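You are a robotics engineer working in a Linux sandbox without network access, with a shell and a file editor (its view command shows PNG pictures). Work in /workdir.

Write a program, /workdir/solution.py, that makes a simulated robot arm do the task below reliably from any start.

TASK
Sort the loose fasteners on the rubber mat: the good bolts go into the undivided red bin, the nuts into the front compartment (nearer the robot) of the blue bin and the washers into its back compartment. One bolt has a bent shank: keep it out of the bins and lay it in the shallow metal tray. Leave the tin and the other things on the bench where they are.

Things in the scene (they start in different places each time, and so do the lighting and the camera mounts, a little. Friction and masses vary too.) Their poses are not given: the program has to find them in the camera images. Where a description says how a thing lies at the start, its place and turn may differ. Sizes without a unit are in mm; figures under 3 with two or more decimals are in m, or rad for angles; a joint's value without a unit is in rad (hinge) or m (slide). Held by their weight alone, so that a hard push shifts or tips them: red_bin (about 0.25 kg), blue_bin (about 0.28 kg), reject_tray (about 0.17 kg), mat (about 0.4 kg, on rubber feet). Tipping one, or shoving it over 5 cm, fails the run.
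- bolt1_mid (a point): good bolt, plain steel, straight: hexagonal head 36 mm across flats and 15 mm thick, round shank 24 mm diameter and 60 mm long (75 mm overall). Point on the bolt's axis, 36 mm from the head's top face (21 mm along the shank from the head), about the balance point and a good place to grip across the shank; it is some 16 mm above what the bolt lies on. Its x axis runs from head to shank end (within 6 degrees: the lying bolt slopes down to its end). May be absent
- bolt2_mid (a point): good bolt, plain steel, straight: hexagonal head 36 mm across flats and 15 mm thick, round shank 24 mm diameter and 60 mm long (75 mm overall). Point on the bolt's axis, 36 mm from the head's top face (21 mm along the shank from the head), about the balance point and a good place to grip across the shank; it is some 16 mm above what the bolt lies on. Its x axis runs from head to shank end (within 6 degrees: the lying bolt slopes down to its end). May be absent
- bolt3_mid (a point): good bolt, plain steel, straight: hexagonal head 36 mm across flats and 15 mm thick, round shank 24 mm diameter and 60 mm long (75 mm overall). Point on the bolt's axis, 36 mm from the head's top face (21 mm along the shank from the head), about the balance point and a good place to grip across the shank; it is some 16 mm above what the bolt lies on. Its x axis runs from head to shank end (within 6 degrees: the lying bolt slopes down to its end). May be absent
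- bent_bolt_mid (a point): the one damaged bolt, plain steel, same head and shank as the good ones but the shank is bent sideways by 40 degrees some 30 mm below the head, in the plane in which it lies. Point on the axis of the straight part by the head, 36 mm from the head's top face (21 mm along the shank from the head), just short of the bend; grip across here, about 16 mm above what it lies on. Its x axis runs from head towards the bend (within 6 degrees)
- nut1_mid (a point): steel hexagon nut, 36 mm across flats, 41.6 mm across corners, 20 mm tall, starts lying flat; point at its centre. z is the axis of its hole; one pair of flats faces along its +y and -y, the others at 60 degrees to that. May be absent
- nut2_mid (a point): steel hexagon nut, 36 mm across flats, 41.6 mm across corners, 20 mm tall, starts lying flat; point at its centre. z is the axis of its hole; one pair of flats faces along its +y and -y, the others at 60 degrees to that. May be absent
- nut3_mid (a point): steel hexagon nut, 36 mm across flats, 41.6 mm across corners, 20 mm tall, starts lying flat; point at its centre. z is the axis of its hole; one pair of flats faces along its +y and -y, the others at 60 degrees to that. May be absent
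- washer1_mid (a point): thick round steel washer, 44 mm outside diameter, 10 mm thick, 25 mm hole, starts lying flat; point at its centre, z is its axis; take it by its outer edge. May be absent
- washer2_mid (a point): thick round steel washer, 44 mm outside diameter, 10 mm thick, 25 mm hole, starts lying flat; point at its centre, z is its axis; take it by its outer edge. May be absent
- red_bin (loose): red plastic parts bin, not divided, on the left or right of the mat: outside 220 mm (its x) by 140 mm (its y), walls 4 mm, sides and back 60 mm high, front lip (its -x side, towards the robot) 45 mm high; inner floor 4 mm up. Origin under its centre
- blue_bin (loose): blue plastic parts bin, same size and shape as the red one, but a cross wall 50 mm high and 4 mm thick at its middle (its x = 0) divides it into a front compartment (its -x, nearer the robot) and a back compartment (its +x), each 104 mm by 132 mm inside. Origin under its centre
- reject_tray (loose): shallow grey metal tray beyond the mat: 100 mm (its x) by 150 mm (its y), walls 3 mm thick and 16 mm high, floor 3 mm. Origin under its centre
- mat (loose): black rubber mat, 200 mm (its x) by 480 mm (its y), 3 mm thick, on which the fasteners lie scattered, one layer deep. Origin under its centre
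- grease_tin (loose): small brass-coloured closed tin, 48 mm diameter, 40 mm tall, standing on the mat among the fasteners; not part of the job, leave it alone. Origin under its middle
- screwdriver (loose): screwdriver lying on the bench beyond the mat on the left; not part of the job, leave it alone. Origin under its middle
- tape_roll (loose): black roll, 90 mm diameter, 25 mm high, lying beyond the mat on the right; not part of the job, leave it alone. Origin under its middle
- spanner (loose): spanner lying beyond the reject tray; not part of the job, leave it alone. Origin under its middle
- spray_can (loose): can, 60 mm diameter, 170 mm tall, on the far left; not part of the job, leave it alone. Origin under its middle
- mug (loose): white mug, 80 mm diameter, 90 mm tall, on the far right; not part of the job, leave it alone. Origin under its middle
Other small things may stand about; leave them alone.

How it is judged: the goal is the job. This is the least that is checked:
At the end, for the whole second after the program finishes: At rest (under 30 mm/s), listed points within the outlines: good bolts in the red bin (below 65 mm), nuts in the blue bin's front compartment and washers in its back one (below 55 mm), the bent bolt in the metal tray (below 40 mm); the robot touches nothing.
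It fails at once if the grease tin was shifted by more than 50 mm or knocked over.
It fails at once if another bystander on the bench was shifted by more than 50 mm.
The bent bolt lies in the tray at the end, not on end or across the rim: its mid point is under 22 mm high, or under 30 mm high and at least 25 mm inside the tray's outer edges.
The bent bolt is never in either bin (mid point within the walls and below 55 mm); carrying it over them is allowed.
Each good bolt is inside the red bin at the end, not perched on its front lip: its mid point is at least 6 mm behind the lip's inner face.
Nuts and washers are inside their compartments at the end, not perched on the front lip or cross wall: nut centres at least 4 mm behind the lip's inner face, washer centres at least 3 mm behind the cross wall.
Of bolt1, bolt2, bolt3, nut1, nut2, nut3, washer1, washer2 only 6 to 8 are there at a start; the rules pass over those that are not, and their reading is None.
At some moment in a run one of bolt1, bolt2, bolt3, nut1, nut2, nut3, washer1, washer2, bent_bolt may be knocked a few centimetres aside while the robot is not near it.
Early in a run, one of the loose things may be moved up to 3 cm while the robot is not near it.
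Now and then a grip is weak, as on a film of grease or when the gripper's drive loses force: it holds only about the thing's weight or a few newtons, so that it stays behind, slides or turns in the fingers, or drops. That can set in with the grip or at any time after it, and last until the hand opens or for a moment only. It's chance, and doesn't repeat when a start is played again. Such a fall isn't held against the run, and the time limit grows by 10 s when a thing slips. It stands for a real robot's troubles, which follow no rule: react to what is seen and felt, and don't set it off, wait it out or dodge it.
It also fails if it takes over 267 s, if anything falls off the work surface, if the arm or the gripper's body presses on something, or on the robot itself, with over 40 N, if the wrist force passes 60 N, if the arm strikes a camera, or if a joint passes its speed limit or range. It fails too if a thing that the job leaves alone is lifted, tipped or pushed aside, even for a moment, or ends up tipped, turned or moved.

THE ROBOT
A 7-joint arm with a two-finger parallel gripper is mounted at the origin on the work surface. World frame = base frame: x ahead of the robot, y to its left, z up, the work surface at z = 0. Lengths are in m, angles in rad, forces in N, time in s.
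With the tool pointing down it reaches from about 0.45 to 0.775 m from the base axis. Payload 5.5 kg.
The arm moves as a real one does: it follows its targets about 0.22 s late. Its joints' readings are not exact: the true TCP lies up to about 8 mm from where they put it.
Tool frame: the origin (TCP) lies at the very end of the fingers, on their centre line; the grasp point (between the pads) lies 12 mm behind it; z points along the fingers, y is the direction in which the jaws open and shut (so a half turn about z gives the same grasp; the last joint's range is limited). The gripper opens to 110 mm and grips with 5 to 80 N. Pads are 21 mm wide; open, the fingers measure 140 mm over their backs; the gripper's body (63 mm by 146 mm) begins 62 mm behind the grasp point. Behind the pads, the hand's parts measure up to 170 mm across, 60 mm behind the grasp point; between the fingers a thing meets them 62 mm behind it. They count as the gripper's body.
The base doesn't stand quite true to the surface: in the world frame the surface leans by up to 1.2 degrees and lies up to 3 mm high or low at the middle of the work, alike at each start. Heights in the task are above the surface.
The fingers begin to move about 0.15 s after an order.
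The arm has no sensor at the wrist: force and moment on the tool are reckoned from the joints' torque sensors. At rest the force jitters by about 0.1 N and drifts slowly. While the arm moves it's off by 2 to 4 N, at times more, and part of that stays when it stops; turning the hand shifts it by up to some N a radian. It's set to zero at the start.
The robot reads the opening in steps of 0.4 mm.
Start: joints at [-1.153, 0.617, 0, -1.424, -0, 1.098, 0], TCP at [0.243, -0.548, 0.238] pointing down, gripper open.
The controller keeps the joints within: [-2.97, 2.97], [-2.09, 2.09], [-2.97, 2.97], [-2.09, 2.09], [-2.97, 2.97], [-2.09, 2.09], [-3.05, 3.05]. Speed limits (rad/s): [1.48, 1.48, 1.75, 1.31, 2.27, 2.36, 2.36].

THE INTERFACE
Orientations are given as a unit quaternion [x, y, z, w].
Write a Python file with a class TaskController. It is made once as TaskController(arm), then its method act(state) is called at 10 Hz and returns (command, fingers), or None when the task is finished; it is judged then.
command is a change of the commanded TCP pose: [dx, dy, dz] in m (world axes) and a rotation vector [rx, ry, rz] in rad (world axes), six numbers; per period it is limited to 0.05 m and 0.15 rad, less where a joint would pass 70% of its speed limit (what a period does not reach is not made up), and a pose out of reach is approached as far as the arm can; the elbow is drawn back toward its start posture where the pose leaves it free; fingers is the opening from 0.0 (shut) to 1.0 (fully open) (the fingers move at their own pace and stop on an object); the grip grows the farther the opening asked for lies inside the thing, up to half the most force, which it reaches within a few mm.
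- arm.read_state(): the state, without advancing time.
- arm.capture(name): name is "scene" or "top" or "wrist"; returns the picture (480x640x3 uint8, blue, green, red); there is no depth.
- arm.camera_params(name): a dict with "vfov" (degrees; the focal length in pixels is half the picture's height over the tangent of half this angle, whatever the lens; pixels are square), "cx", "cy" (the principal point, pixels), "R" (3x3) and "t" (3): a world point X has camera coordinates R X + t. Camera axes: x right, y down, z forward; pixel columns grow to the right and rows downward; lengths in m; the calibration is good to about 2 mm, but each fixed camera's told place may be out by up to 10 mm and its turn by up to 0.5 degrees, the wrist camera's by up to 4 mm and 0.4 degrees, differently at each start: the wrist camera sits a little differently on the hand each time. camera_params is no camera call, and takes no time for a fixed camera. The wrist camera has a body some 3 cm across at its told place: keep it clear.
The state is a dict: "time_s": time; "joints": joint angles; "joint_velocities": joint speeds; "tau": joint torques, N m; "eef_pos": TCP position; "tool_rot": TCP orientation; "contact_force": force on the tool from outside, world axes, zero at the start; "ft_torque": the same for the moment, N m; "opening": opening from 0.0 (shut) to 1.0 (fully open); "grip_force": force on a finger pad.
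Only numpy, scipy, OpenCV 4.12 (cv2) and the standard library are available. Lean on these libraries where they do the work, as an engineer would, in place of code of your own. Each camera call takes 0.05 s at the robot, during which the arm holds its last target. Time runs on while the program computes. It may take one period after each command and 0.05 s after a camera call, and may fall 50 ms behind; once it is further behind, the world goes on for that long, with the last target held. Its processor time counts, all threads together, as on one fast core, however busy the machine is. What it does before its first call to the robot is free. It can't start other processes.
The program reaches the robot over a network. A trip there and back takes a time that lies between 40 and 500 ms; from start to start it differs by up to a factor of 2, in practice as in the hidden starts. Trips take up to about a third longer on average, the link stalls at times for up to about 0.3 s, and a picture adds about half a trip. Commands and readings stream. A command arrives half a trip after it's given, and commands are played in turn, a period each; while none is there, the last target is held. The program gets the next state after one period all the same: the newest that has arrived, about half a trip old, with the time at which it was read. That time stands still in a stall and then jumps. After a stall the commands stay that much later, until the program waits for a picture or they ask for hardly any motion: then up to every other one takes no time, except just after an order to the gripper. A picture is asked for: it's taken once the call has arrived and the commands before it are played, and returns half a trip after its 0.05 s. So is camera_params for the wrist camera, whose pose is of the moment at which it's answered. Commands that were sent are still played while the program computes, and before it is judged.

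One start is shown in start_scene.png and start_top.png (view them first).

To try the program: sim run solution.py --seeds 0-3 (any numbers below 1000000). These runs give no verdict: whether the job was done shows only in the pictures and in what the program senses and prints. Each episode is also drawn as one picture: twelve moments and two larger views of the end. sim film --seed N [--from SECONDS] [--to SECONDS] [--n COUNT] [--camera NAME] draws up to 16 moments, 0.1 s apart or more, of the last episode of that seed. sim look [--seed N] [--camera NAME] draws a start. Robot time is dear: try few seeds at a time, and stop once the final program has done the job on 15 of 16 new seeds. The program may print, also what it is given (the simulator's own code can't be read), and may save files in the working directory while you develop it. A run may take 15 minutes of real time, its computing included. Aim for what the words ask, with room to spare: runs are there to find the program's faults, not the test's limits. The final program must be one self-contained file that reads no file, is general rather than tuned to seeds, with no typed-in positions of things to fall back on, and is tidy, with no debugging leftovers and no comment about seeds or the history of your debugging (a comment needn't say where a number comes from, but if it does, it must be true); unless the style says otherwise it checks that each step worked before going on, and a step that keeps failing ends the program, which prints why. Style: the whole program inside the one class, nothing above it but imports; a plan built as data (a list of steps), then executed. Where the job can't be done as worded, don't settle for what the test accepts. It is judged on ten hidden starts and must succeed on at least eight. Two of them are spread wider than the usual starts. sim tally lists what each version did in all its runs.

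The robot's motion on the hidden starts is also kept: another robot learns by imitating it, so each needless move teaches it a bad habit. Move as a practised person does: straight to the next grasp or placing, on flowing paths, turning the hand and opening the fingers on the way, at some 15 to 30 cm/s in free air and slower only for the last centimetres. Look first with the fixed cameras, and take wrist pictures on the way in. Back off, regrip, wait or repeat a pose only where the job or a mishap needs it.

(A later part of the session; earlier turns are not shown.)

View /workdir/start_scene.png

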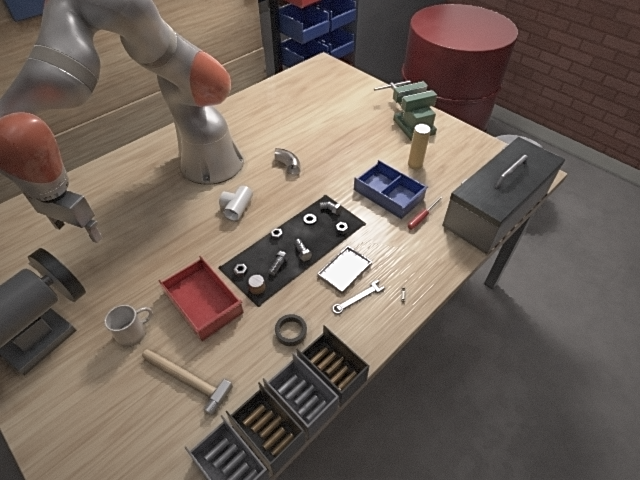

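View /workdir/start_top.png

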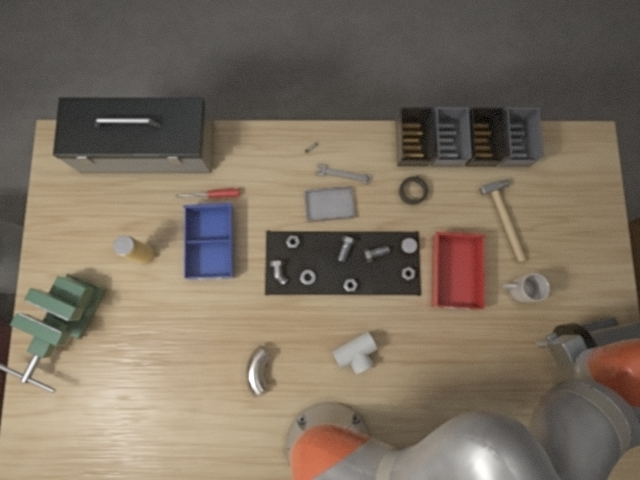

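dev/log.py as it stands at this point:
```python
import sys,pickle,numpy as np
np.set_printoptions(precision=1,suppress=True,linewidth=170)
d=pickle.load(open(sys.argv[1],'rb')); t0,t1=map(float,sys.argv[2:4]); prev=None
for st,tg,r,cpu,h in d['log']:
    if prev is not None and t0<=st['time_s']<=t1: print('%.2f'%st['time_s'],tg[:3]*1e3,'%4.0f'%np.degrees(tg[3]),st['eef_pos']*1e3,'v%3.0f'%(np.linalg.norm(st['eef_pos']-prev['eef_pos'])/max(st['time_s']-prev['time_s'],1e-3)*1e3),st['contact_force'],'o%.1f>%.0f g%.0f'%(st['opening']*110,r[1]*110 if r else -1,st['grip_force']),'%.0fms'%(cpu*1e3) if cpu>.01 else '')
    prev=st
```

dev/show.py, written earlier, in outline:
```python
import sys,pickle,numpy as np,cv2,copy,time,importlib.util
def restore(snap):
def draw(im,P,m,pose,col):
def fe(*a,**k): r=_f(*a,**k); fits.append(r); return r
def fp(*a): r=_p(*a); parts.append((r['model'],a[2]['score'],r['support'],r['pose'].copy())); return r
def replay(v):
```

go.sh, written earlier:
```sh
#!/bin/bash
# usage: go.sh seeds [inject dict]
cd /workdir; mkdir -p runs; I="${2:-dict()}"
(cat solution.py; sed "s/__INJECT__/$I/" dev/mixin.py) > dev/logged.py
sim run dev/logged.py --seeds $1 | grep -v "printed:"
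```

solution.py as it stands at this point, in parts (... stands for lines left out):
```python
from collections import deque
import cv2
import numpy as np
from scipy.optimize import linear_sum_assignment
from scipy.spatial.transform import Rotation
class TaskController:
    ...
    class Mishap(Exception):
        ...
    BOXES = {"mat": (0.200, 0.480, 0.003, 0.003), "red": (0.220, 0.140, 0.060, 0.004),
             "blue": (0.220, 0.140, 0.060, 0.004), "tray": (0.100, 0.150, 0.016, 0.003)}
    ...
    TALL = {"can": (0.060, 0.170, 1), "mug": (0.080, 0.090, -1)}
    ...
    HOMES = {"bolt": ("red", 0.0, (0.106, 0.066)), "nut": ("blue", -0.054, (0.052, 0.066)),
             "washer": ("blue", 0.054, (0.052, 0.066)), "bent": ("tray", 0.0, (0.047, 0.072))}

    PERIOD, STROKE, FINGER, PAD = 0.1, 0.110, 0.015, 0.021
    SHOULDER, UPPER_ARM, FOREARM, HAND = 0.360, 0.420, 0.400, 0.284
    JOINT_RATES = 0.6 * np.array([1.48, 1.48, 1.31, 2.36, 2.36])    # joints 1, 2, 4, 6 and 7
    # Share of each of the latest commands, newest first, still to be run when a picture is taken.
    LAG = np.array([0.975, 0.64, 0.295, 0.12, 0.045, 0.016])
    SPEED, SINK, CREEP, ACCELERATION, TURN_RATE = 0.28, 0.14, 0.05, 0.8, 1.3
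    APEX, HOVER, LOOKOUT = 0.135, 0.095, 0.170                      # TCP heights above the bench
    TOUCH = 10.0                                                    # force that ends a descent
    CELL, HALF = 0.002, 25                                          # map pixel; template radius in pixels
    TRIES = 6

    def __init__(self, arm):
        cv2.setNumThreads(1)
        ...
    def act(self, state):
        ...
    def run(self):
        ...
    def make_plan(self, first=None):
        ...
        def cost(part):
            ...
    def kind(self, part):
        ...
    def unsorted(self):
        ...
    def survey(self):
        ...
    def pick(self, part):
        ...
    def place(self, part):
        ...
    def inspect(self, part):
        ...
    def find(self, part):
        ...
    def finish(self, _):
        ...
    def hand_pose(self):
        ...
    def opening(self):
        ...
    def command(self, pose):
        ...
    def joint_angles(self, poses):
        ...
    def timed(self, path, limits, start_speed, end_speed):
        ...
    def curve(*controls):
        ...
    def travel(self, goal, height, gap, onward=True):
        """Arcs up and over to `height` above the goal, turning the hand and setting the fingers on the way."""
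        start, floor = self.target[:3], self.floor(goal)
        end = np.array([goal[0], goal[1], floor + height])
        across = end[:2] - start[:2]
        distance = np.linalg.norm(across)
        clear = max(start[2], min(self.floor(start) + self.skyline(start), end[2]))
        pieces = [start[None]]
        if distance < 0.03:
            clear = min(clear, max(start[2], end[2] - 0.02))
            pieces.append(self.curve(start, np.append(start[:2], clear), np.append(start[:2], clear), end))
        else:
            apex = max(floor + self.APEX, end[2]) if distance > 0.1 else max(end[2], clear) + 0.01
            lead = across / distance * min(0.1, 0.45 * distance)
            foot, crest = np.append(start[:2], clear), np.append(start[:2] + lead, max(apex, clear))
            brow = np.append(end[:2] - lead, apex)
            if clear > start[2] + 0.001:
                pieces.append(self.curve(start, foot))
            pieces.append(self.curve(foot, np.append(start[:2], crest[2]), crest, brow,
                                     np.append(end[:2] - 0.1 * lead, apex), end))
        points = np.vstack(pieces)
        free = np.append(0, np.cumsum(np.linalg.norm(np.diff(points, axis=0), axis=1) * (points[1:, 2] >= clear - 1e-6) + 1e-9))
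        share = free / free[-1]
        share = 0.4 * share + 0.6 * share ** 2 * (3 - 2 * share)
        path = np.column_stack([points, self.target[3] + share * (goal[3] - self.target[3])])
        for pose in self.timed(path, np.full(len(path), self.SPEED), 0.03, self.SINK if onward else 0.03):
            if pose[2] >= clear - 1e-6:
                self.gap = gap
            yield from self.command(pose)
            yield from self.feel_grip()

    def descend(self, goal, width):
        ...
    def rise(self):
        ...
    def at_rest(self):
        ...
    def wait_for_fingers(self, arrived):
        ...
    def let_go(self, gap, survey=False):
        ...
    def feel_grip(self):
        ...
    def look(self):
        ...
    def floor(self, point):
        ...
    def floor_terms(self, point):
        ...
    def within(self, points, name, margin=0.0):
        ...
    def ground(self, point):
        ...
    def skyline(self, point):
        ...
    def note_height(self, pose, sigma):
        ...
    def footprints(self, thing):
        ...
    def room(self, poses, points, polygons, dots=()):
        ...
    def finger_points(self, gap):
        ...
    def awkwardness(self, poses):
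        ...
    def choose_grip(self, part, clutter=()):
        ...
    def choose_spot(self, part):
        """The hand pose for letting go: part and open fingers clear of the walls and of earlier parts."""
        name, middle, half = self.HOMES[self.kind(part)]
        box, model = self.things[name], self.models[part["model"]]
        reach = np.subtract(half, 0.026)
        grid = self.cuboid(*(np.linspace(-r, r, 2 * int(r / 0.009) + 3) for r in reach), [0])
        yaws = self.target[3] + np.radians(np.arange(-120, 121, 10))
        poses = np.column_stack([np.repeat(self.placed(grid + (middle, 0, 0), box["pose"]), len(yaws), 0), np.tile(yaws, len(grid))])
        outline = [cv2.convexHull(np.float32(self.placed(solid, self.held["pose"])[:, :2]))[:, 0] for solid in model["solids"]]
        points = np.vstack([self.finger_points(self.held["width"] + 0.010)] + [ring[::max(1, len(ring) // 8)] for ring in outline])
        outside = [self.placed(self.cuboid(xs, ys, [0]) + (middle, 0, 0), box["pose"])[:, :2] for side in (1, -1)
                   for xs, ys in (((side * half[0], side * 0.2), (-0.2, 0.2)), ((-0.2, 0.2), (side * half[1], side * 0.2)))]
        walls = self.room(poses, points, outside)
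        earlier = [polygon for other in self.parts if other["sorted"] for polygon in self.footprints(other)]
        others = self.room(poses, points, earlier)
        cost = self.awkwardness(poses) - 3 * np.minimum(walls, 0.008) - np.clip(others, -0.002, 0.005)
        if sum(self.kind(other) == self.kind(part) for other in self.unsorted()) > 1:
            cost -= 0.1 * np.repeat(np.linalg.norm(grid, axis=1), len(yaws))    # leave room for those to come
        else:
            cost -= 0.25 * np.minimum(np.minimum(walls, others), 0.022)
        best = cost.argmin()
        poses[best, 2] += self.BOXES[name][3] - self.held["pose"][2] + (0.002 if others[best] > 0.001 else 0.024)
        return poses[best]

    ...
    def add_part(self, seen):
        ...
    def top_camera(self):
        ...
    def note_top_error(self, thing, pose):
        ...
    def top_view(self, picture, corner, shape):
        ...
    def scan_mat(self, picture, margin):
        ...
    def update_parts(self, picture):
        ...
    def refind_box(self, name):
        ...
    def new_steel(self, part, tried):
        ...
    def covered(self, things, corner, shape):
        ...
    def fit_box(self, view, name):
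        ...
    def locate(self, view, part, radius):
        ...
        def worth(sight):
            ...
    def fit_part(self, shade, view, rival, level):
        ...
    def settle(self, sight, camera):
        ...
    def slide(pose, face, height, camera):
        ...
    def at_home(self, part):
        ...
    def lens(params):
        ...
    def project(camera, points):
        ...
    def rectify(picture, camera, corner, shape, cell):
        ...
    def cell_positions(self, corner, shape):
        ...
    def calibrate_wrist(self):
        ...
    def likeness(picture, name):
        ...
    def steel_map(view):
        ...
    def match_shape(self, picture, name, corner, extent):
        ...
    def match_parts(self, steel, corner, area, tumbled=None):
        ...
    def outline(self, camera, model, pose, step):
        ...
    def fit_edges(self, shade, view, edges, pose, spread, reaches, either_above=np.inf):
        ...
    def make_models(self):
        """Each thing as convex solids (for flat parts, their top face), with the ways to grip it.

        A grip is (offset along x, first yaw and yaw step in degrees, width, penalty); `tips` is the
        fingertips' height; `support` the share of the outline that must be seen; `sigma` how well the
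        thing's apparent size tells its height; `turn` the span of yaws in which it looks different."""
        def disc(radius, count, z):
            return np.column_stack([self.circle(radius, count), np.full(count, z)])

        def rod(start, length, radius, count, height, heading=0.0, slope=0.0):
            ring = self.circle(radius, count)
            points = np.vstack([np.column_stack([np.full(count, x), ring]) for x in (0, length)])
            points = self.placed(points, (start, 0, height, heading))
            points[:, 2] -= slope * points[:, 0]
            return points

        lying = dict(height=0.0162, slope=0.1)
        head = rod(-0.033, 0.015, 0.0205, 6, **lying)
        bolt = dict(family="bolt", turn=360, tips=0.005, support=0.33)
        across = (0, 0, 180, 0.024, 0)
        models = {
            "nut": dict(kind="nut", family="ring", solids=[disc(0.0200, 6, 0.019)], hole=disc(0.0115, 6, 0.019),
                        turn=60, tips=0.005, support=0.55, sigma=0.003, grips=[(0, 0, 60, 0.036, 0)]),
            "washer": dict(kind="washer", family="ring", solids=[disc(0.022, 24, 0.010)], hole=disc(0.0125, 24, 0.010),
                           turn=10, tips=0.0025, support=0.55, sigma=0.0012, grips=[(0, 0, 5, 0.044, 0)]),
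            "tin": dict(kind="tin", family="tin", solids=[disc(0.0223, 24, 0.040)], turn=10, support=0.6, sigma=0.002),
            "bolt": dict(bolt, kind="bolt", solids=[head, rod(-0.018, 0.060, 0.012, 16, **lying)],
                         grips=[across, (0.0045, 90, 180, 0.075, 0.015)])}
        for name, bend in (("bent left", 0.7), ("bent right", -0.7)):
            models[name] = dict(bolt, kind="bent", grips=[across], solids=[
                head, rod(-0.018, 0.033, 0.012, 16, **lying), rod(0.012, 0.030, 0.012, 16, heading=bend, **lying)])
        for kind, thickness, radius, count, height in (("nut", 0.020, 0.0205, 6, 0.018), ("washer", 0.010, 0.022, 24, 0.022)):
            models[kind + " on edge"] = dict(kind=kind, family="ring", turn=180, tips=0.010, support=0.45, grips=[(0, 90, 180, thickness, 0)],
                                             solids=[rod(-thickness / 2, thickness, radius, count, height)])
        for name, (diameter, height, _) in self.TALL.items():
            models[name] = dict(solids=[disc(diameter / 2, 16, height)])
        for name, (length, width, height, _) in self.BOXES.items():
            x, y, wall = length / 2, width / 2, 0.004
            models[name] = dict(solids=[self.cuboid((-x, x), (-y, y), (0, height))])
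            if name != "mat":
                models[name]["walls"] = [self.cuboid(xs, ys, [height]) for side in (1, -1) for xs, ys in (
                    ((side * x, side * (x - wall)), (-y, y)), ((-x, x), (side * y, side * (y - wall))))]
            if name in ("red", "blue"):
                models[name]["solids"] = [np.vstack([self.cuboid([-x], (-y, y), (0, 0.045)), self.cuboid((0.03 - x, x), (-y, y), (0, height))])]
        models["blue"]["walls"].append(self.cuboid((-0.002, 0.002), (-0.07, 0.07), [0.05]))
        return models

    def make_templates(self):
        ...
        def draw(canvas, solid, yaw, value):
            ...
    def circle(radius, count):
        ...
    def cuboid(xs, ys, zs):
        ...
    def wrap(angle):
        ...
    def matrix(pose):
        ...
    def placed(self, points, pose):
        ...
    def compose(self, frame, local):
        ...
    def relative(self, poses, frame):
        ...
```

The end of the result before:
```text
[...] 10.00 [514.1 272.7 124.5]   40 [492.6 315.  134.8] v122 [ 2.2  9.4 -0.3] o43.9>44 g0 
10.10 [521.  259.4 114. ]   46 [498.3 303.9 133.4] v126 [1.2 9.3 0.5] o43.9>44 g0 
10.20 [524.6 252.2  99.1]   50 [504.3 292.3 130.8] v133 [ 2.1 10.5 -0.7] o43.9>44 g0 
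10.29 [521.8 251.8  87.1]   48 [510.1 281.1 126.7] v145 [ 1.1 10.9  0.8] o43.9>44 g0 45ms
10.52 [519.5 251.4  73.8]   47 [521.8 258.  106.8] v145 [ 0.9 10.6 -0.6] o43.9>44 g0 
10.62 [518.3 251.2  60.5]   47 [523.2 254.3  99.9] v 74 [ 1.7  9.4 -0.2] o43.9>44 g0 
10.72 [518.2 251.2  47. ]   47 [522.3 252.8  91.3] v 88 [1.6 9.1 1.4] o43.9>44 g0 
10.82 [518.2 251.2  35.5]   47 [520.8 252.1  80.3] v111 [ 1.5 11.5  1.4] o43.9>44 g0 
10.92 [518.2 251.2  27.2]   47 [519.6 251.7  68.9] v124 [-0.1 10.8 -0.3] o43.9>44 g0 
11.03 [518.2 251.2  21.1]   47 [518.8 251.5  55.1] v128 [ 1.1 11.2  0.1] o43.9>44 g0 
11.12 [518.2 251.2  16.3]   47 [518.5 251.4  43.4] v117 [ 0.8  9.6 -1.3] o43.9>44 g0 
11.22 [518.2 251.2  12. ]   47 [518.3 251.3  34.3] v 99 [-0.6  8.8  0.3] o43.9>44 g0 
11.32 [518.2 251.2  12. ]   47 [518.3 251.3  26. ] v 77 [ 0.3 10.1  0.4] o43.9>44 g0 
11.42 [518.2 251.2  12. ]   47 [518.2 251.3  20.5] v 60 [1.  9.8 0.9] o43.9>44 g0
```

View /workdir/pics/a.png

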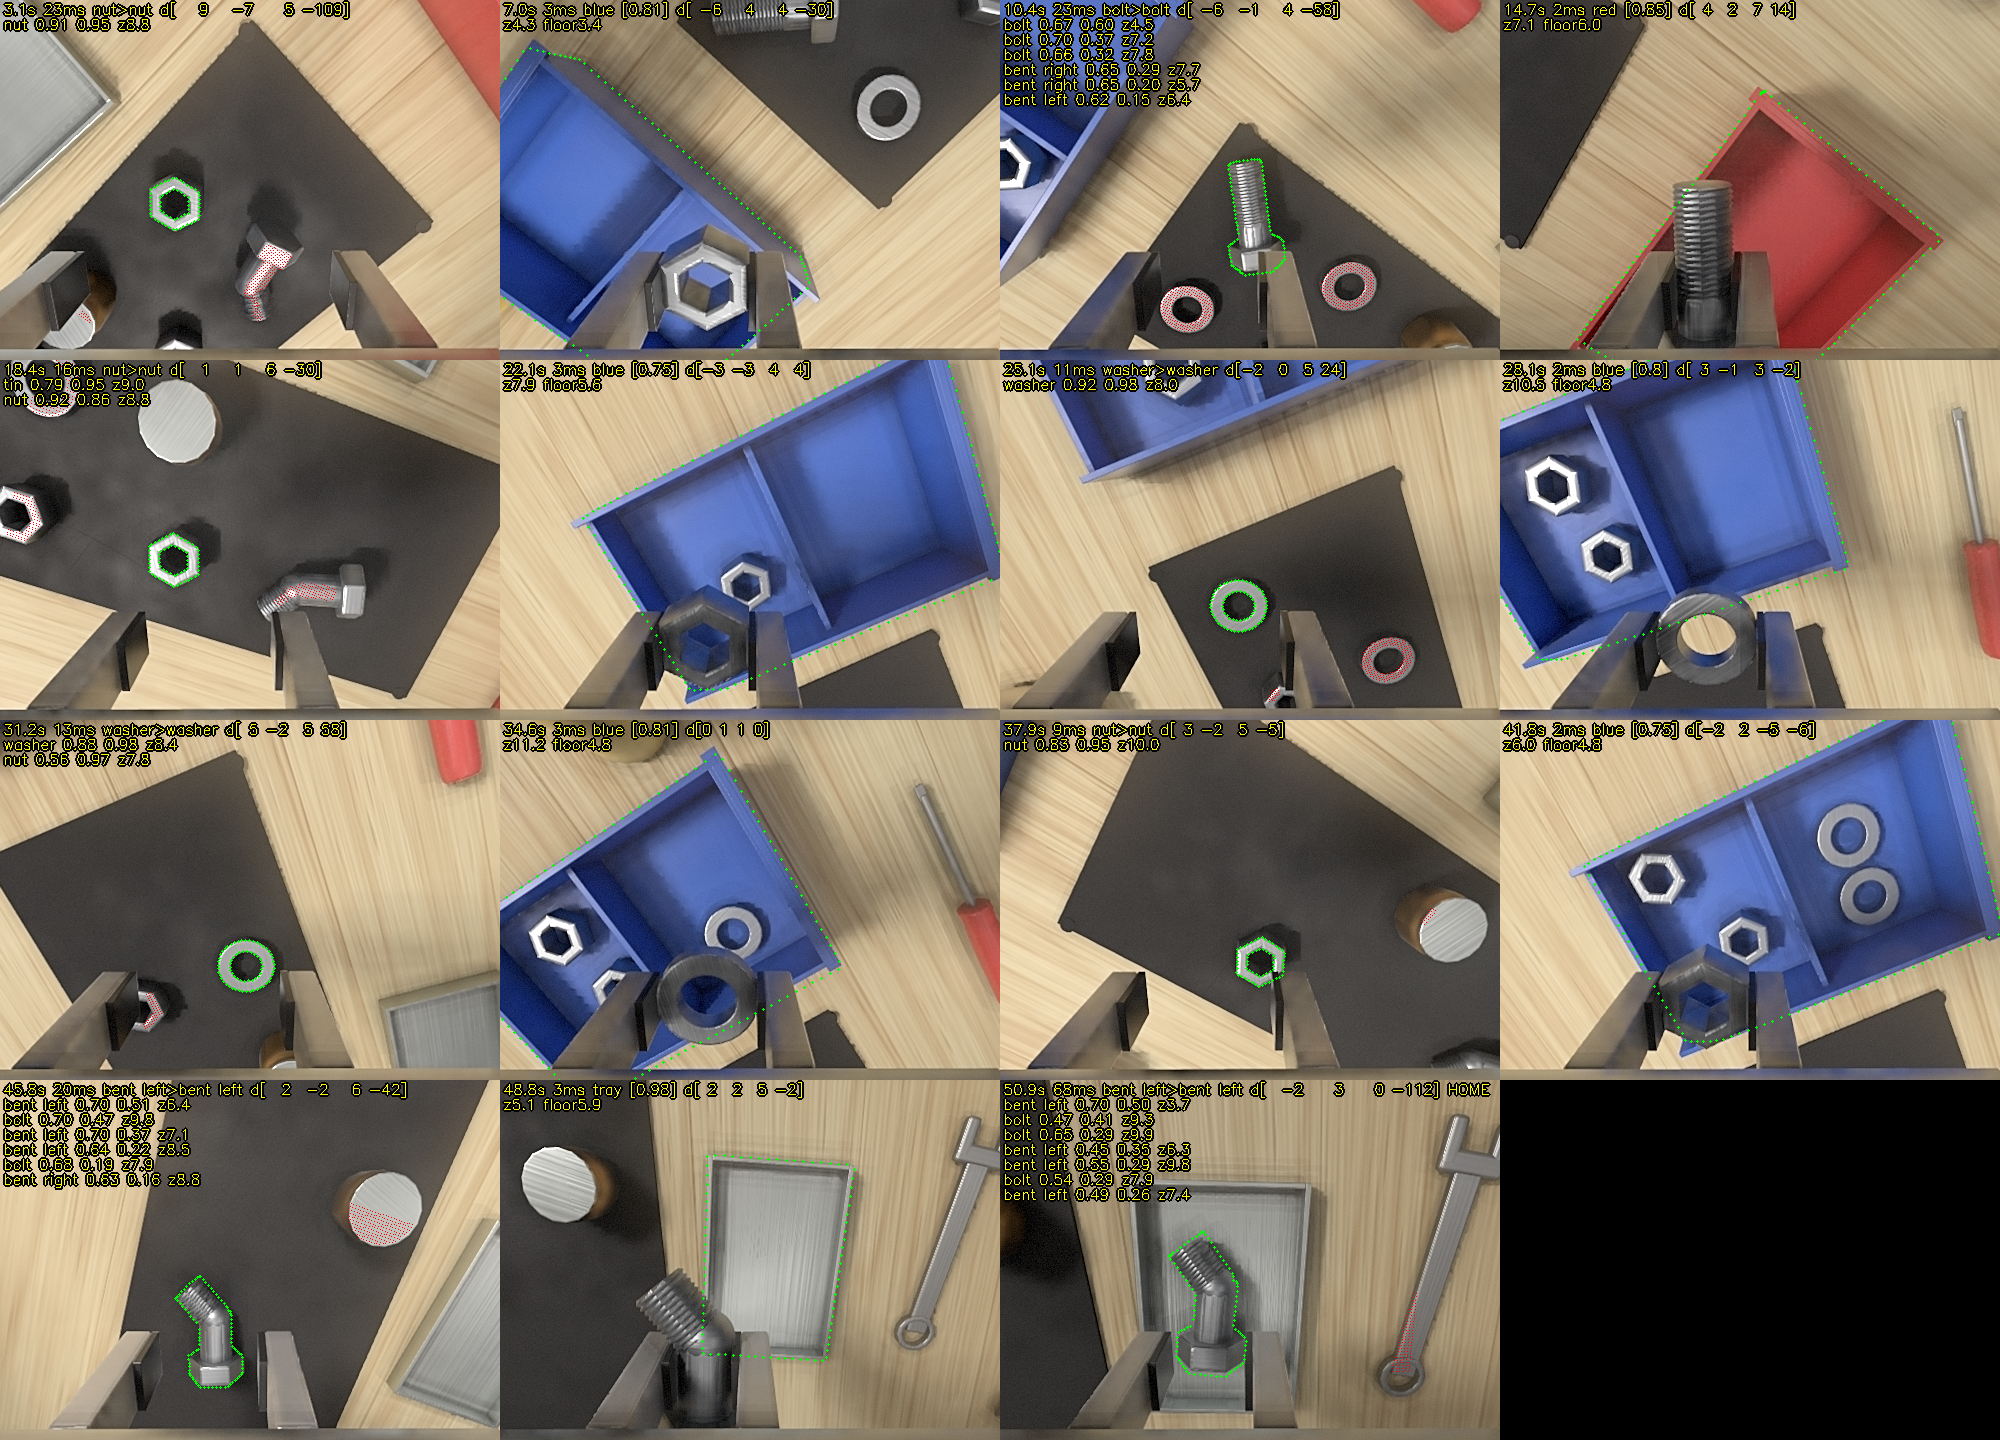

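```bash
cd /workdir; python3 dev/log.py runs/r_56531.pkl 11.4 60 | awk '{print}' > /tmp/l.txt; python3 - <<'E'
import pickle,numpy as np
d=pickle.load(open('/workdir/runs/r_56531.pkl','rb')); L=d['log']
f=np.array([l[0]['contact_force'] for l in L]); t=np.array([l[0]['time_s'] for l in L])
j=np.linalg.norm(np.diff(f,axis=0),axis=1); print([(round(t[i+1],1),f[i+1].round(0).tolist()) for i in np.nonzero(j>6)[0]])
print({k:(v['pose']*1000).round() for k,v in d['end']['things'].items()}, d['end']['top_shift'])
E
python3 dev/log.py runs/r_56531.pkl 49 53; sim tally
```

```text
[(np.float64(4.8), [1.0, 3.0, -2.0]), (np.float64(11.8), [-5.0, 14.0, 4.0]), (np.float64(11.9), [-1.0, 9.0, 4.0]), (np.float64(12.1), [0.0, 9.0, -5.0]), (np.float64(19.9), [-1.0, 6.0, 10.0]), (np.float64(20.1), [0.0, 7.0, -2.0]), (np.float64(26.4), [-3.0, 10.0, 12.0]), (np.float64(26.6), [-9.0, 14.0, 19.0]), (np.float64(26.8), [-2.0, 9.0, -2.0]), (np.float64(32.9), [-3.0, 11.0, 0.0]), (np.float64(47.4), [-7.0, 10.0, -4.0])]
{'mat': array([479.,  57.,   0.,  35.]), 'red': array([ 489., -336.,    7.,  -21.]), 'blue': array([485., 435.,   6.,   1.]), 'tray': array([666.,  -2.,   5., -74.]), 'can': array([569., 567.,   0.,   0.]), 'mug': array([ 429., -563.,    0.,    0.]), 'tin': array([528.,  59.,   9., -59.])} [ 0.00892777 -0.00846093]
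49.07 [665.9  -1.   52.3]   87 [663.1  -3.3  98.5] v 90 [-4.5 10.3 -1. ] o23.2>0 g53 
49.17 [665.9  -1.   40.2]   87 [664.5  -2.4  86.3] v114 [-4.3 10.2 -2.2] o23.2>0 g53 
49.27 [665.9  -1.   31.5]   87 [665.3  -1.7  73.5] v128 [-4.7 11.  -3.4] o23.2>0 g53 
49.38 [665.9  -1.   25.2]   87 [665.7  -1.2  60.4] v132 [-3.3 10.  -4.6] o23.2>0 g53 
49.47 [665.9  -1.   20.3]   87 [665.8  -1.1  49.1] v123 [-3.3 10.1 -3.6] o23.2>0 g53 
49.58 [665.9  -1.   15.9]   87 [665.8  -1.1  38. ] v102 [-2.6 12.  -2.5] o23.2>0 g53 
49.67 [665.9  -1.   15.9]   87 [665.8  -1.   30.7] v 80 [-4.3 10.8 -3.1] o23.2>0 g53 
49.77 [665.9  -1.   15.9]   87 [665.8  -1.   24. ] v 62 [-3.   9.6 -2.3] o23.2>0 g53 
49.87 [665.9  -1.   15.9]   87 [665.8  -1.   19.7] v 47 [-3.2  8.7 -2.4] o23.2>33 g53 
49.97 [665.9  -1.   15.9]   87 [665.7  -1.   17.3] v 24 [-4.7 10.1 -2.4] o23.2>33 g53 
50.08 [665.9  -1.   15.9]   87 [665.8  -1.   16.3] v  9 [-4.6 10.1 -2. ] o23.2>33 g53 
50.17 [665.9  -1.   22.6]   87 [665.9  -1.   16.1] v  3 [-4.6 10.   2.3] o31.6>33 g0 
50.27 [665.9  -1.   36.8]   87 [665.9  -1.   16. ] v  1 [-4.5 10.1  2.3] o33.0>33 g0 
50.37 [665.9  -1.   58.4]   87 [665.9  -1.   16.6] v  7 [-4.3 10.2  1.6] o33.0>33 g0 
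50.48 [665.9  -1.   80.1]   87 [665.8  -1.   21.5] v 45 [-3.8 10.1 -0.4] o33.0>33 g0 
50.58 [665.9  -1.   94.2]   87 [665.8  -1.   32.1] v106 [-3.2  9.6 -0.4] o33.0>33 g0 
50.67 [665.9  -1.  100.9]   87 [666.   -1.   47.1] v164 [-4.5 10.8 -2.3] o33.0>33 g0 
50.77 [665.9  -1.  100.9]   87 [666.3  -1.   67.3] v187 [-1.5 10.5  0.4] o33.0>-1 g0 81ms
version 1, dev/probe.py: 1 runs, on seeds 0; peak wrist force 1 N, highest fall 0 mm, largest shift of a thing to be left alone 0 mm
version 2, dev/probe.py: 8 runs, on seeds 1-8; peak wrist force 2 N, highest fall 0 mm, largest shift of a thing to be left alone 0 mm
version 3, dev/logged.py: 1 runs, on seeds 1; peak wrist force 22 N, highest fall 1 mm, largest shift of a thing to be left alone 7 mm
The program as it stands hasn't run.
```

```bash
cd /workdir; python3 dev/log.py runs/r_56531.pkl 25.5 27; python3 dev/log.py runs/r_56531.pkl 32 33.2; python3 - <<'E'
import pickle,numpy as np,cv2
d=pickle.load(open('/workdir/runs/r_56531.pkl','rb'))
A=[cv2.resize(cv2.absdiff(p,d['first'])[100:400,60:600]*np.uint8(2),None,fx=1.2,fy=1.2) for p,_ in d['tops']]
cv2.imwrite('pics/a.png',np.vstack([np.hstack(A[:3]),np.hstack(A[3:6])]))
E
```

View /workdir/pics/a.png

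```text
25.57 [421.6 242.1  26.1]   71 [422.4 242.4  68.3] v129 [-2.1 11.3  0.8] o64.0>64 g0 
25.67 [421.6 242.1  19.9]   71 [422.  242.3  55.2] v132 [-0.6 11.5  0.9] o64.0>64 g0 
25.77 [421.6 242.1  14.9]   71 [421.8 242.2  43. ] v122 [-2.  11.3  0.7] o64.0>64 g0 
25.88 [421.6 242.1  10.6]   71 [421.7 242.2  32.1] v100 [-2.3 11.9  0.2] o64.0>64 g0 
25.97 [421.6 242.1  10.6]   71 [421.7 242.2  25. ] v 77 [-0.1 10.4  0.4] o64.0>64 g0 
26.07 [421.6 242.1  10.6]   71 [421.6 242.1  18.8] v 62 [-1.7  9.1 -0. ] o64.0>64 g0 
26.17 [421.6 242.1  10.6]   71 [421.5 242.1  14.3] v 45 [-3.9 11.2 -0.4] o64.0>0 g0 
26.27 [421.6 242.1  10.6]   71 [421.5 242.1  11.9] v 22 [-1.9 11.1 -0.3] o64.0>0 g0 
26.37 [421.6 242.1  10.6]   71 [421.5 242.1  11.2] v  8 [-2.9 10.3 11.8] o64.0>0 g6 
26.47 [421.6 242.1  10.6]   71 [420.9 242.6  10.9] v  9 [ 1.9  9.4 14.5] o42.9>0 g48 
26.57 [421.6 242.1  17.1]   71 [421.3 242.4  10.9] v  4 [-9.2 13.7 18.7] o42.9>0 g45 
26.66 [421.6 242.1  31. ]   71 [421.3 242.5  10.9] v  0 [-9.4 13.4 19.9] o42.9>0 g46 
26.77 [421.6 242.1  52. ]   71 [421.3 242.3  11.6] v  7 [-2.   9.3 -2.1] o42.9>0 g40 
26.80 [422.8 243.8  75.9]   71 [421.4 242.2  12.5] v 28 [-1.9  9.3 -2.6] o42.9>0 g40 
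26.97 [429.3 252.6 100.1]   71 [421.5 242.1  26.5] v 84 [-2.9 10.1 -5.1] o42.9>0 g40 
32.03 [526.2 150.4  10.9]   68 [526.2 150.4  34. ] v103 [-1.1 10.   0.5] o64.0>64 g0 
32.13 [526.2 150.4  10.9]   68 [526.2 150.4  25.9] v 81 [-3.1 10.  -0.2] o64.0>64 g0 
32.24 [526.2 150.4  10.9]   68 [526.2 150.4  19.1] v 62 [-1.1  9.7  0.8] o64.0>64 g0 
32.34 [526.2 150.4  10.9]   68 [526.1 150.4  14.6] v 45 [-2.5 11.6  0.1] o64.0>0 g0 
32.43 [526.2 150.4  10.9]   68 [526.1 150.4  12.5] v 23 [-2.7 12.   1.7] o64.0>0 g0 
32.54 [526.2 150.4  10.9]   68 [526.1 150.4  11.5] v  9 [-3.2 11.4  1.8] o64.0>0 g0 
32.63 [526.2 150.4  10.9]   68 [526.2 150.4  11.2] v  4 [-5.  11.1  3.9] o42.9>0 g40 
32.73 [526.2 150.4  17.4]   68 [526.2 150.4  11.1] v  1 [-4.9 10.6  8.2] o42.9>0 g40 
32.83 [526.2 150.4  31.1]   68 [526.2 150.4  11.1] v  0 [-5.3 10.7  9.3] o42.9>0 g40 
32.94 [526.2 150.4  51.8]   68 [526.1 150.4  11.8] v  7 [-3.1 11.3  0.4] o42.9>0 g40 
33.04 [526.3 152.3  74.1]   68 [526.  150.4  16.3] v 45 [-4.  10.9 -1.8] o42.9>0 g40 
33.13 [526.8 163.1  96.3]   68 [526.1 150.4  25.5] v100 [-2.   9.8 -4.7] o42.9>0 g40
```

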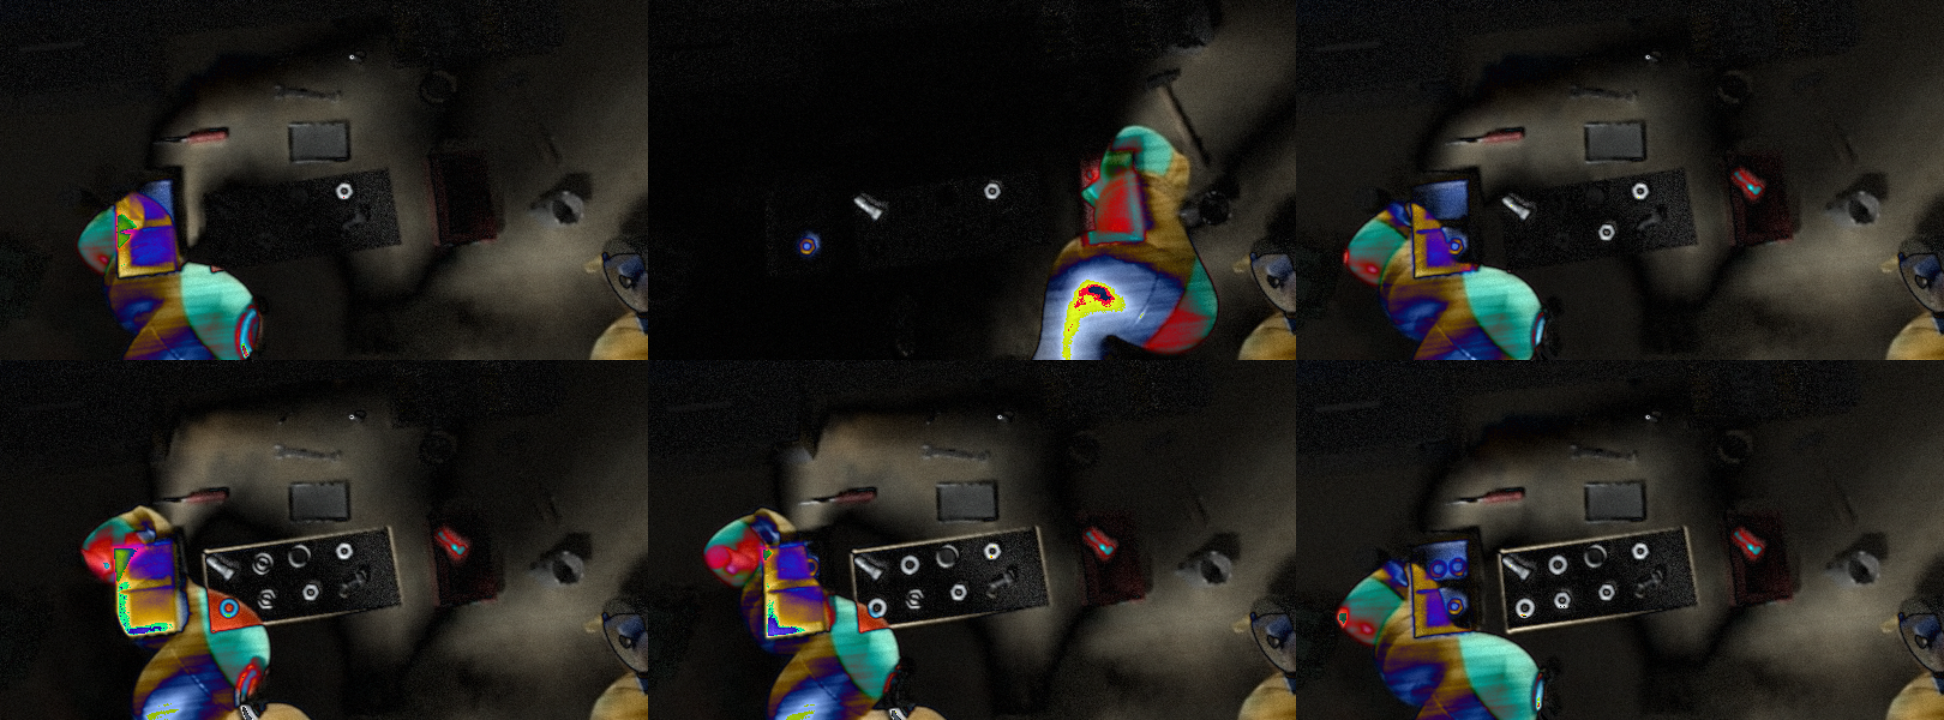

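```bash
cd /workdir; python3 - <<'E'
s=open('solution.py').read()
s=s.replace("APEX, HOVER, LOOKOUT = 0.135, 0.095, 0.170","APEX, HOVER, LOOKOUT = 0.135, 0.082, 0.170")
s=s.replace("clear = max(start[2], min(self.floor(start) + self.skyline(start), end[2]))","skyline = min(self.floor(start) + self.skyline(start), end[2])\n        clear = max(start[2], skyline)")
s=s.replace("(points[1:, 2] >= clear - 1e-6)","(points[1:, 2] >= skyline - 1e-6)").replace("if pose[2] >= clear - 1e-6:","if pose[2] >= skyline - 1e-6:")
s=s.replace("""            clear = min(clear, max(start[2], end[2] - 0.02))
""","")
s=s.replace("""        for pose in self.timed(path, np.full(len(path), self.SPEED), 0.03, self.SINK if onward else 0.03):""",
"""        limits = np.interp(free[-1] - free, (0.02, 0.12), (self.SINK, self.SPEED)) if onward else np.full(len(path), self.SPEED)
        for pose in self.timed(path, limits, 0.03, self.SINK if onward else 0.03):""")
s=s.replace("self.cuboid((0.03 - x, x), (-y, y), (0, height))])]","self.cuboid((0.03 - x, x), (-y, y), (0, height)),\n                                                     self.cuboid([x + 0.006], (-y, y), [height])])]")
open('solution.py','w').write(s)
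E
cat > dev/touch.py <<'E'

class TaskController(TaskController):
    def fit_part(s,*a):
        r=super().fit_part(*a); s.zs.append((r['model'],round(r['support'],2),round(r['pose'][2]*1e3,1))); return r
    def calibrate_wrist(s):
        f=s.fit_edges
        def g(*a): r=f(*a); print('cal',np.round(r['pose']*1e3,1)); return r
        s.fit_edges=g; super().calibrate_wrist(); del s.fit_edges
    def run(s):
        s.target = s.rest = s.hand_pose(); s.attitude = Rotation.from_quat(s.state["tool_rot"]); s.survey()
        P=[p for p in s.parts if p['model']=='washer']+[p for p in s.parts if p['model']=='nut'][:2]
        for part in sorted(P,key=lambda p:p['pose'][1]):
            s.zs=[]
            g=s.choose_grip(part); yield from s.travel(g['pose'],s.HOVER,g['gap']); v=yield from s.look(); cl=s.locate(v,part,.06)
            g=s.choose_grip(part,cl); q=g['pose'].copy(); gr=s.ground(q); q[2]=gr+.007; s.gap=g['gap']
            yield from s.descend(q,0)
            for i in range(3): yield from s.command(q)
            f0=s.state['contact_force'][2]
            while s.state['contact_force'][2]-f0<5 and q[2]>gr-.005:
                q[2]-=.0003; yield from s.command(q)
            z=s.state['eef_pos'][2]; F=s.state['contact_force'][2]-f0
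            print(part['model'],np.round(q*[1e3,1e3,1e3,57.3]),'ground %.1f touch %.1f F %.1f'%(gr*1e3,z*1e3,F),[x for x in s.zs if x[1]>.75])
        yield from s.rise()
E
cat solution.py dev/touch.py > dev/touchrun.py; sim run dev/touchrun.py --seeds 1-4 | grep -v drawn | sed 's/np.float64//g'
```

```text
seed 1: ran (24.04 s, 0.25 s of it while the program computed)
  peaks (forces smoothed over 0.04 s; joint_speed as a share of its limit): {'wrist_N': 24.17, 'joint_speed': 0.38}
  printed:
    cal [-2.1  3.3  1.3  3. ]
    nut [535. -54.   9. -47.] ground 7.6 touch 10.1 F 11.3 [('nut', (0.89), (8.2))]
    nut [441.  39.  10. -41.] ground 9.6 touch 10.8 F 11.5 [('nut', (0.82), (10.2)), ('tin', (0.96), (10.1))]
    washer [522. 154.   9. -41.] ground 8.6 touch 9.7 F 11.2 [('washer', (0.95), (8.5)), ('tin', (0.94), (7.6))]
    washer [426. 241.  10. -37.] ground 12.0 touch 10.8 F 8.6 [('washer', (0.94), (12.7))]
seed 2: ran (16.82 s, 0.28 s of it while the program computed)
  peaks (forces smoothed over 0.04 s; joint_speed as a share of its limit): {'wrist_N': 30.93, 'joint_speed': 0.39}
  printed:
    cal [-3.3 -0.1  0.  -4.9]
    washer [ 558. -137.    9.  -65.] ground 7.0 touch 10.2 F 10.5 [('washer', (0.97), (7.1))]
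    nut [ 469. -112.   10.  -70.] ground 8.4 touch 11.2 F 10.3 [('washer', (0.96), (7.8)), ('nut', (0.91), (11.2))]
    washer [448. -12.  10. -71.] ground 8.0 touch 11.1 F 6.8 [('washer', (0.98), (8.0))]
seed 3: ran (23.15 s, 0.29 s of it while the program computed)
  peaks (forces smoothed over 0.04 s; joint_speed as a share of its limit): {'wrist_N': 22.7, 'joint_speed': 0.35}
  printed:
    cal [-0.2  0.5  2.4  0.5]
    nut [575. -92.   9. -91.] ground 6.2 touch 9.8 F 11.0 [('nut', (0.93), (6.5))]
    washer [563.  20.   9. -88.] ground 11.7 touch 9.7 F 5.8 [('washer', (0.97), (12.3)), ('nut', (0.92), (13.3))]
    washer [529. 192.   9. -83.] ground 7.2 touch 9.8 F 9.5 [('washer', (0.97), (6.3))]
    nut [442. 288.  10. -23.] ground 6.9 touch 10.6 F 6.2 [('nut', (0.89), (9.7))]
seed 4: ran (19.21 s, 0.29 s of it while the program computed)
  peaks (forces smoothed over 0.04 s; joint_speed as a share of its limit): {'wrist_N': 31.66, 'joint_speed': 0.41}
  printed:
    cal [ 0.2  0.6 -2.4  2.6]
    washer [535. 126.   8. -63.] ground 7.4 touch 9.8 F 6.3 [('washer', (0.98), (7.5))]
    washer [530. 252.   9. -60.] ground 8.5 touch 9.6 F 12.6 [('washer', (0.98), (8.6))]
    nut [456. 266.   9. -22.] ground 8.9 touch 10.3 F 10.7 [('washer', (0.97), (8.6)), ('nut', (0.94), (10.1))]
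4 run
```

```bash
cd /workdir; python3 - <<'E'
s=open('solution.py').read()
s=s.replace("turn=360, tips=0.005","turn=360, tips=0.008").replace("turn=60, tips=0.005","turn=60, tips=0.009").replace("tips=0.0025","tips=0.006")
s=s.replace("(0.002 if others[best]","(0.004 if others[best]")
open('solution.py','w').write(s)
s=open('dev/mixin.py').read()
s+='''    def look(s):
        s0=s.state; rec=np.array(s.recent); tg=s.target.copy(); n=len(s.log); cap=s.arm.capture; S=[]
        class A:
            def __getattr__(a,k): return getattr(arm,k)
            def capture(a,k): r=arm.capture(k); S.append(arm.read_state()); return r
        arm=s.arm; s.arm=A()
        v=yield from super().look()
        s.arm=arm; v['timing']=dict(s0=s0,recent=rec,target=tg,S=S,n=n); return v
'''
open('dev/mixin.py','w').write(s)
E
rm runs/*; dev/go.sh 2-5
cat > dev/timing.py <<'E'
from show import *
import glob
for f in sorted(glob.glob('runs/*.pkl')):
    d=pickle.load(open(f,'rb')); print(f)
    for v in d['views']:
        if v['what']!='locate': continue
        replay(v); T=v['view']['timing']; b=c.LAG@T['recent']; r1=T['target'][:3]-T['S'][0]['eef_pos']; r0=T['target'][:3]-T['s0']['eef_pos']
        tr=lambda q:9.8+(0.55-q[0])*9+0*q[1]*1e3-q[1]*1.5
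        print('%5.1f n%d dt%.3f r0 %.1f b %.1f (z %.1f) ratio %.2f'%(T['s0']['time_s'],len(T['S']),T['S'][0]['time_s']-T['s0']['time_s'],np.linalg.norm(r0)*1e3,np.linalg.norm(b[:3])*1e3,b[2]*1e3,r1[2]/b[2]),' '.join('%s%.1f'%(m[0],q[2]*1e3-tr(q)) for m,s,u,q in parts if u>.75 and m in('nut','washer','tin')))
E
cd /workdir; OPENBLAS_NUM_THREADS=1 python3 dev/timing.py
```

```text
seed 2: stopped at 15.36 s: the force at the wrist passed 60 N (15.36 s, 0.27 s of it while the program computed)
  peaks (forces smoothed over 0.04 s; joint_speed as a share of its limit): {'wrist_N': 63.36, 'joint_speed': 0.39}
seed 3: stopped at 30.91 s: the force at the wrist passed 60 N (30.91 s, 0.49 s of it while the program computed)
  peaks (forces smoothed over 0.04 s; joint_speed as a share of its limit): {'wrist_N': 63.58, 'joint_speed': 0.54}
seed 4: ran (78.27 s, 0.59 s of it while the program computed)
  peaks (forces smoothed over 0.04 s; joint_speed as a share of its limit): {'wrist_N': 7.33, 'joint_speed': 0.53}
    50.7 s, place bent: it does not lie properly in its container.
    51.5 s, pick bent: the wrist camera does not show it.
    55.7 s, find bent: it is nowhere to be seen.
    62.7 s, find bent: it is nowhere to be seen.
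    69.6 s, find bent: it is nowhere to be seen.
    76.6 s, find bent: it is nowhere to be seen.
    Stopped: this bent failed 6 times.
    saved /workdir/runs/r_39965.pkl
seed 5: ran (6.3 s, 0.22 s of it while the program computed)
  peaks (forces smoothed over 0.04 s; joint_speed as a share of its limit): {'wrist_N': 2.96, 'joint_speed': 0.32}
    4.9 s, place washer: it slipped from the fingers.
    Traceback (most recent call last):
      File "/workdir/dev/logged.py", line 77, in run
        yield from action(part)
      File "/workdir/dev/logged.py", line 1018, in place
        yield from super().place(part); s.tp=None
        ^^^^^^^^^^^^^^^^^^^^^^^^^^^^^^
      File "/workdir/dev/logged.py", line 178, in place
        yield from self.travel(spot, self.HOVER + 0.005, self.gap)
      File "/workdir/dev/logged.py", line 315, in travel
        yield from self.feel_grip()
      File "/workdir/dev/logged.py", line 379, in feel_grip
        raise self.Mishap("it slipped from the fingers")
    program.TaskController.Mishap: it slipped from the fingers
    
    During handling of the above exception, another exception occurred:
    
    Traceback (most recent call last):
      File "/workdir/dev/logged.py", line 1004, in act
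        try: r=super().act(st)
               ~~~~~~~~~~~^^^^
      File "/workdir/dev/logged.py", line 61, in act
        return next(self.job, None)
      File "/workdir/dev/logged.py", line 85, in run
        plan = self.make_plan(first=part)
      File "/workdir/dev/logged.py", line 104, in make_plan
        actions = [self.find] * part["lost"] + [self.pick, self.place]
                  ~~~~~~~~~~~~^~~~~~~~~~~~~~
    TypeError: can't multiply sequence by non-int of type 'numpy.bool'
    
    saved /workdir/runs/r_38266.pkl
seed 2 drawn, picture: /workdir/pics/film_18_2.png
seed 3 drawn, picture: /workdir/pics/film_18_3.png
seed 4 drawn, picture: /workdir/pics/film_18_4.png
seed 5 drawn, picture: /workdir/pics/film_18_5.png
4 run
runs/r_38266.pkl
  2.5 n1 dt0.117 r0 37.8 b 28.8 (z -23.4) ratio 0.74 w-0.8 w-8.1
runs/r_39965.pkl
  3.7 n1 dt0.175 r0 44.8 b 28.9 (z -21.8) ratio 0.68 w-2.2
 10.5 n1 dt0.133 r0 38.3 b 28.7 (z -24.7) ratio 0.69 w-1.6 n0.8
 16.6 n1 dt0.217 r0 50.2 b 29.5 (z -23.9) ratio 0.63 w-1.0
 22.9 n1 dt0.150 r0 39.2 b 29.3 (z -23.2) ratio 0.62 
 30.3 n1 dt0.183 r0 44.5 b 29.1 (z -22.7) ratio 0.63 
 37.7 n1 dt0.300 r0 55.9 b 28.6 (z -22.3) ratio 0.63 
 45.1 n1 dt0.158 r0 37.7 b 27.8 (z -23.3) ratio 0.63 t-2.1
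 50.5 n1 dt0.150 r0 28.9 b 20.0 (z 20.0) ratio 0.55 
 51.3 n1 dt0.150 r0 24.4 b 18.8 (z -7.7) ratio 0.71 
 52.2 n1 dt0.150 r0 36.5 b 27.5 (z 27.5) ratio 0.60 
 59.1 n1 dt0.258 r0 60.6 b 31.1 (z -1.6) ratio 0.58 
 66.1 n1 dt0.167 r0 45.2 b 31.1 (z -1.6) ratio 0.60 
 73.0 n1 dt0.267 r0 65.5 b 31.1 (z -1.6) ratio 0.64
```

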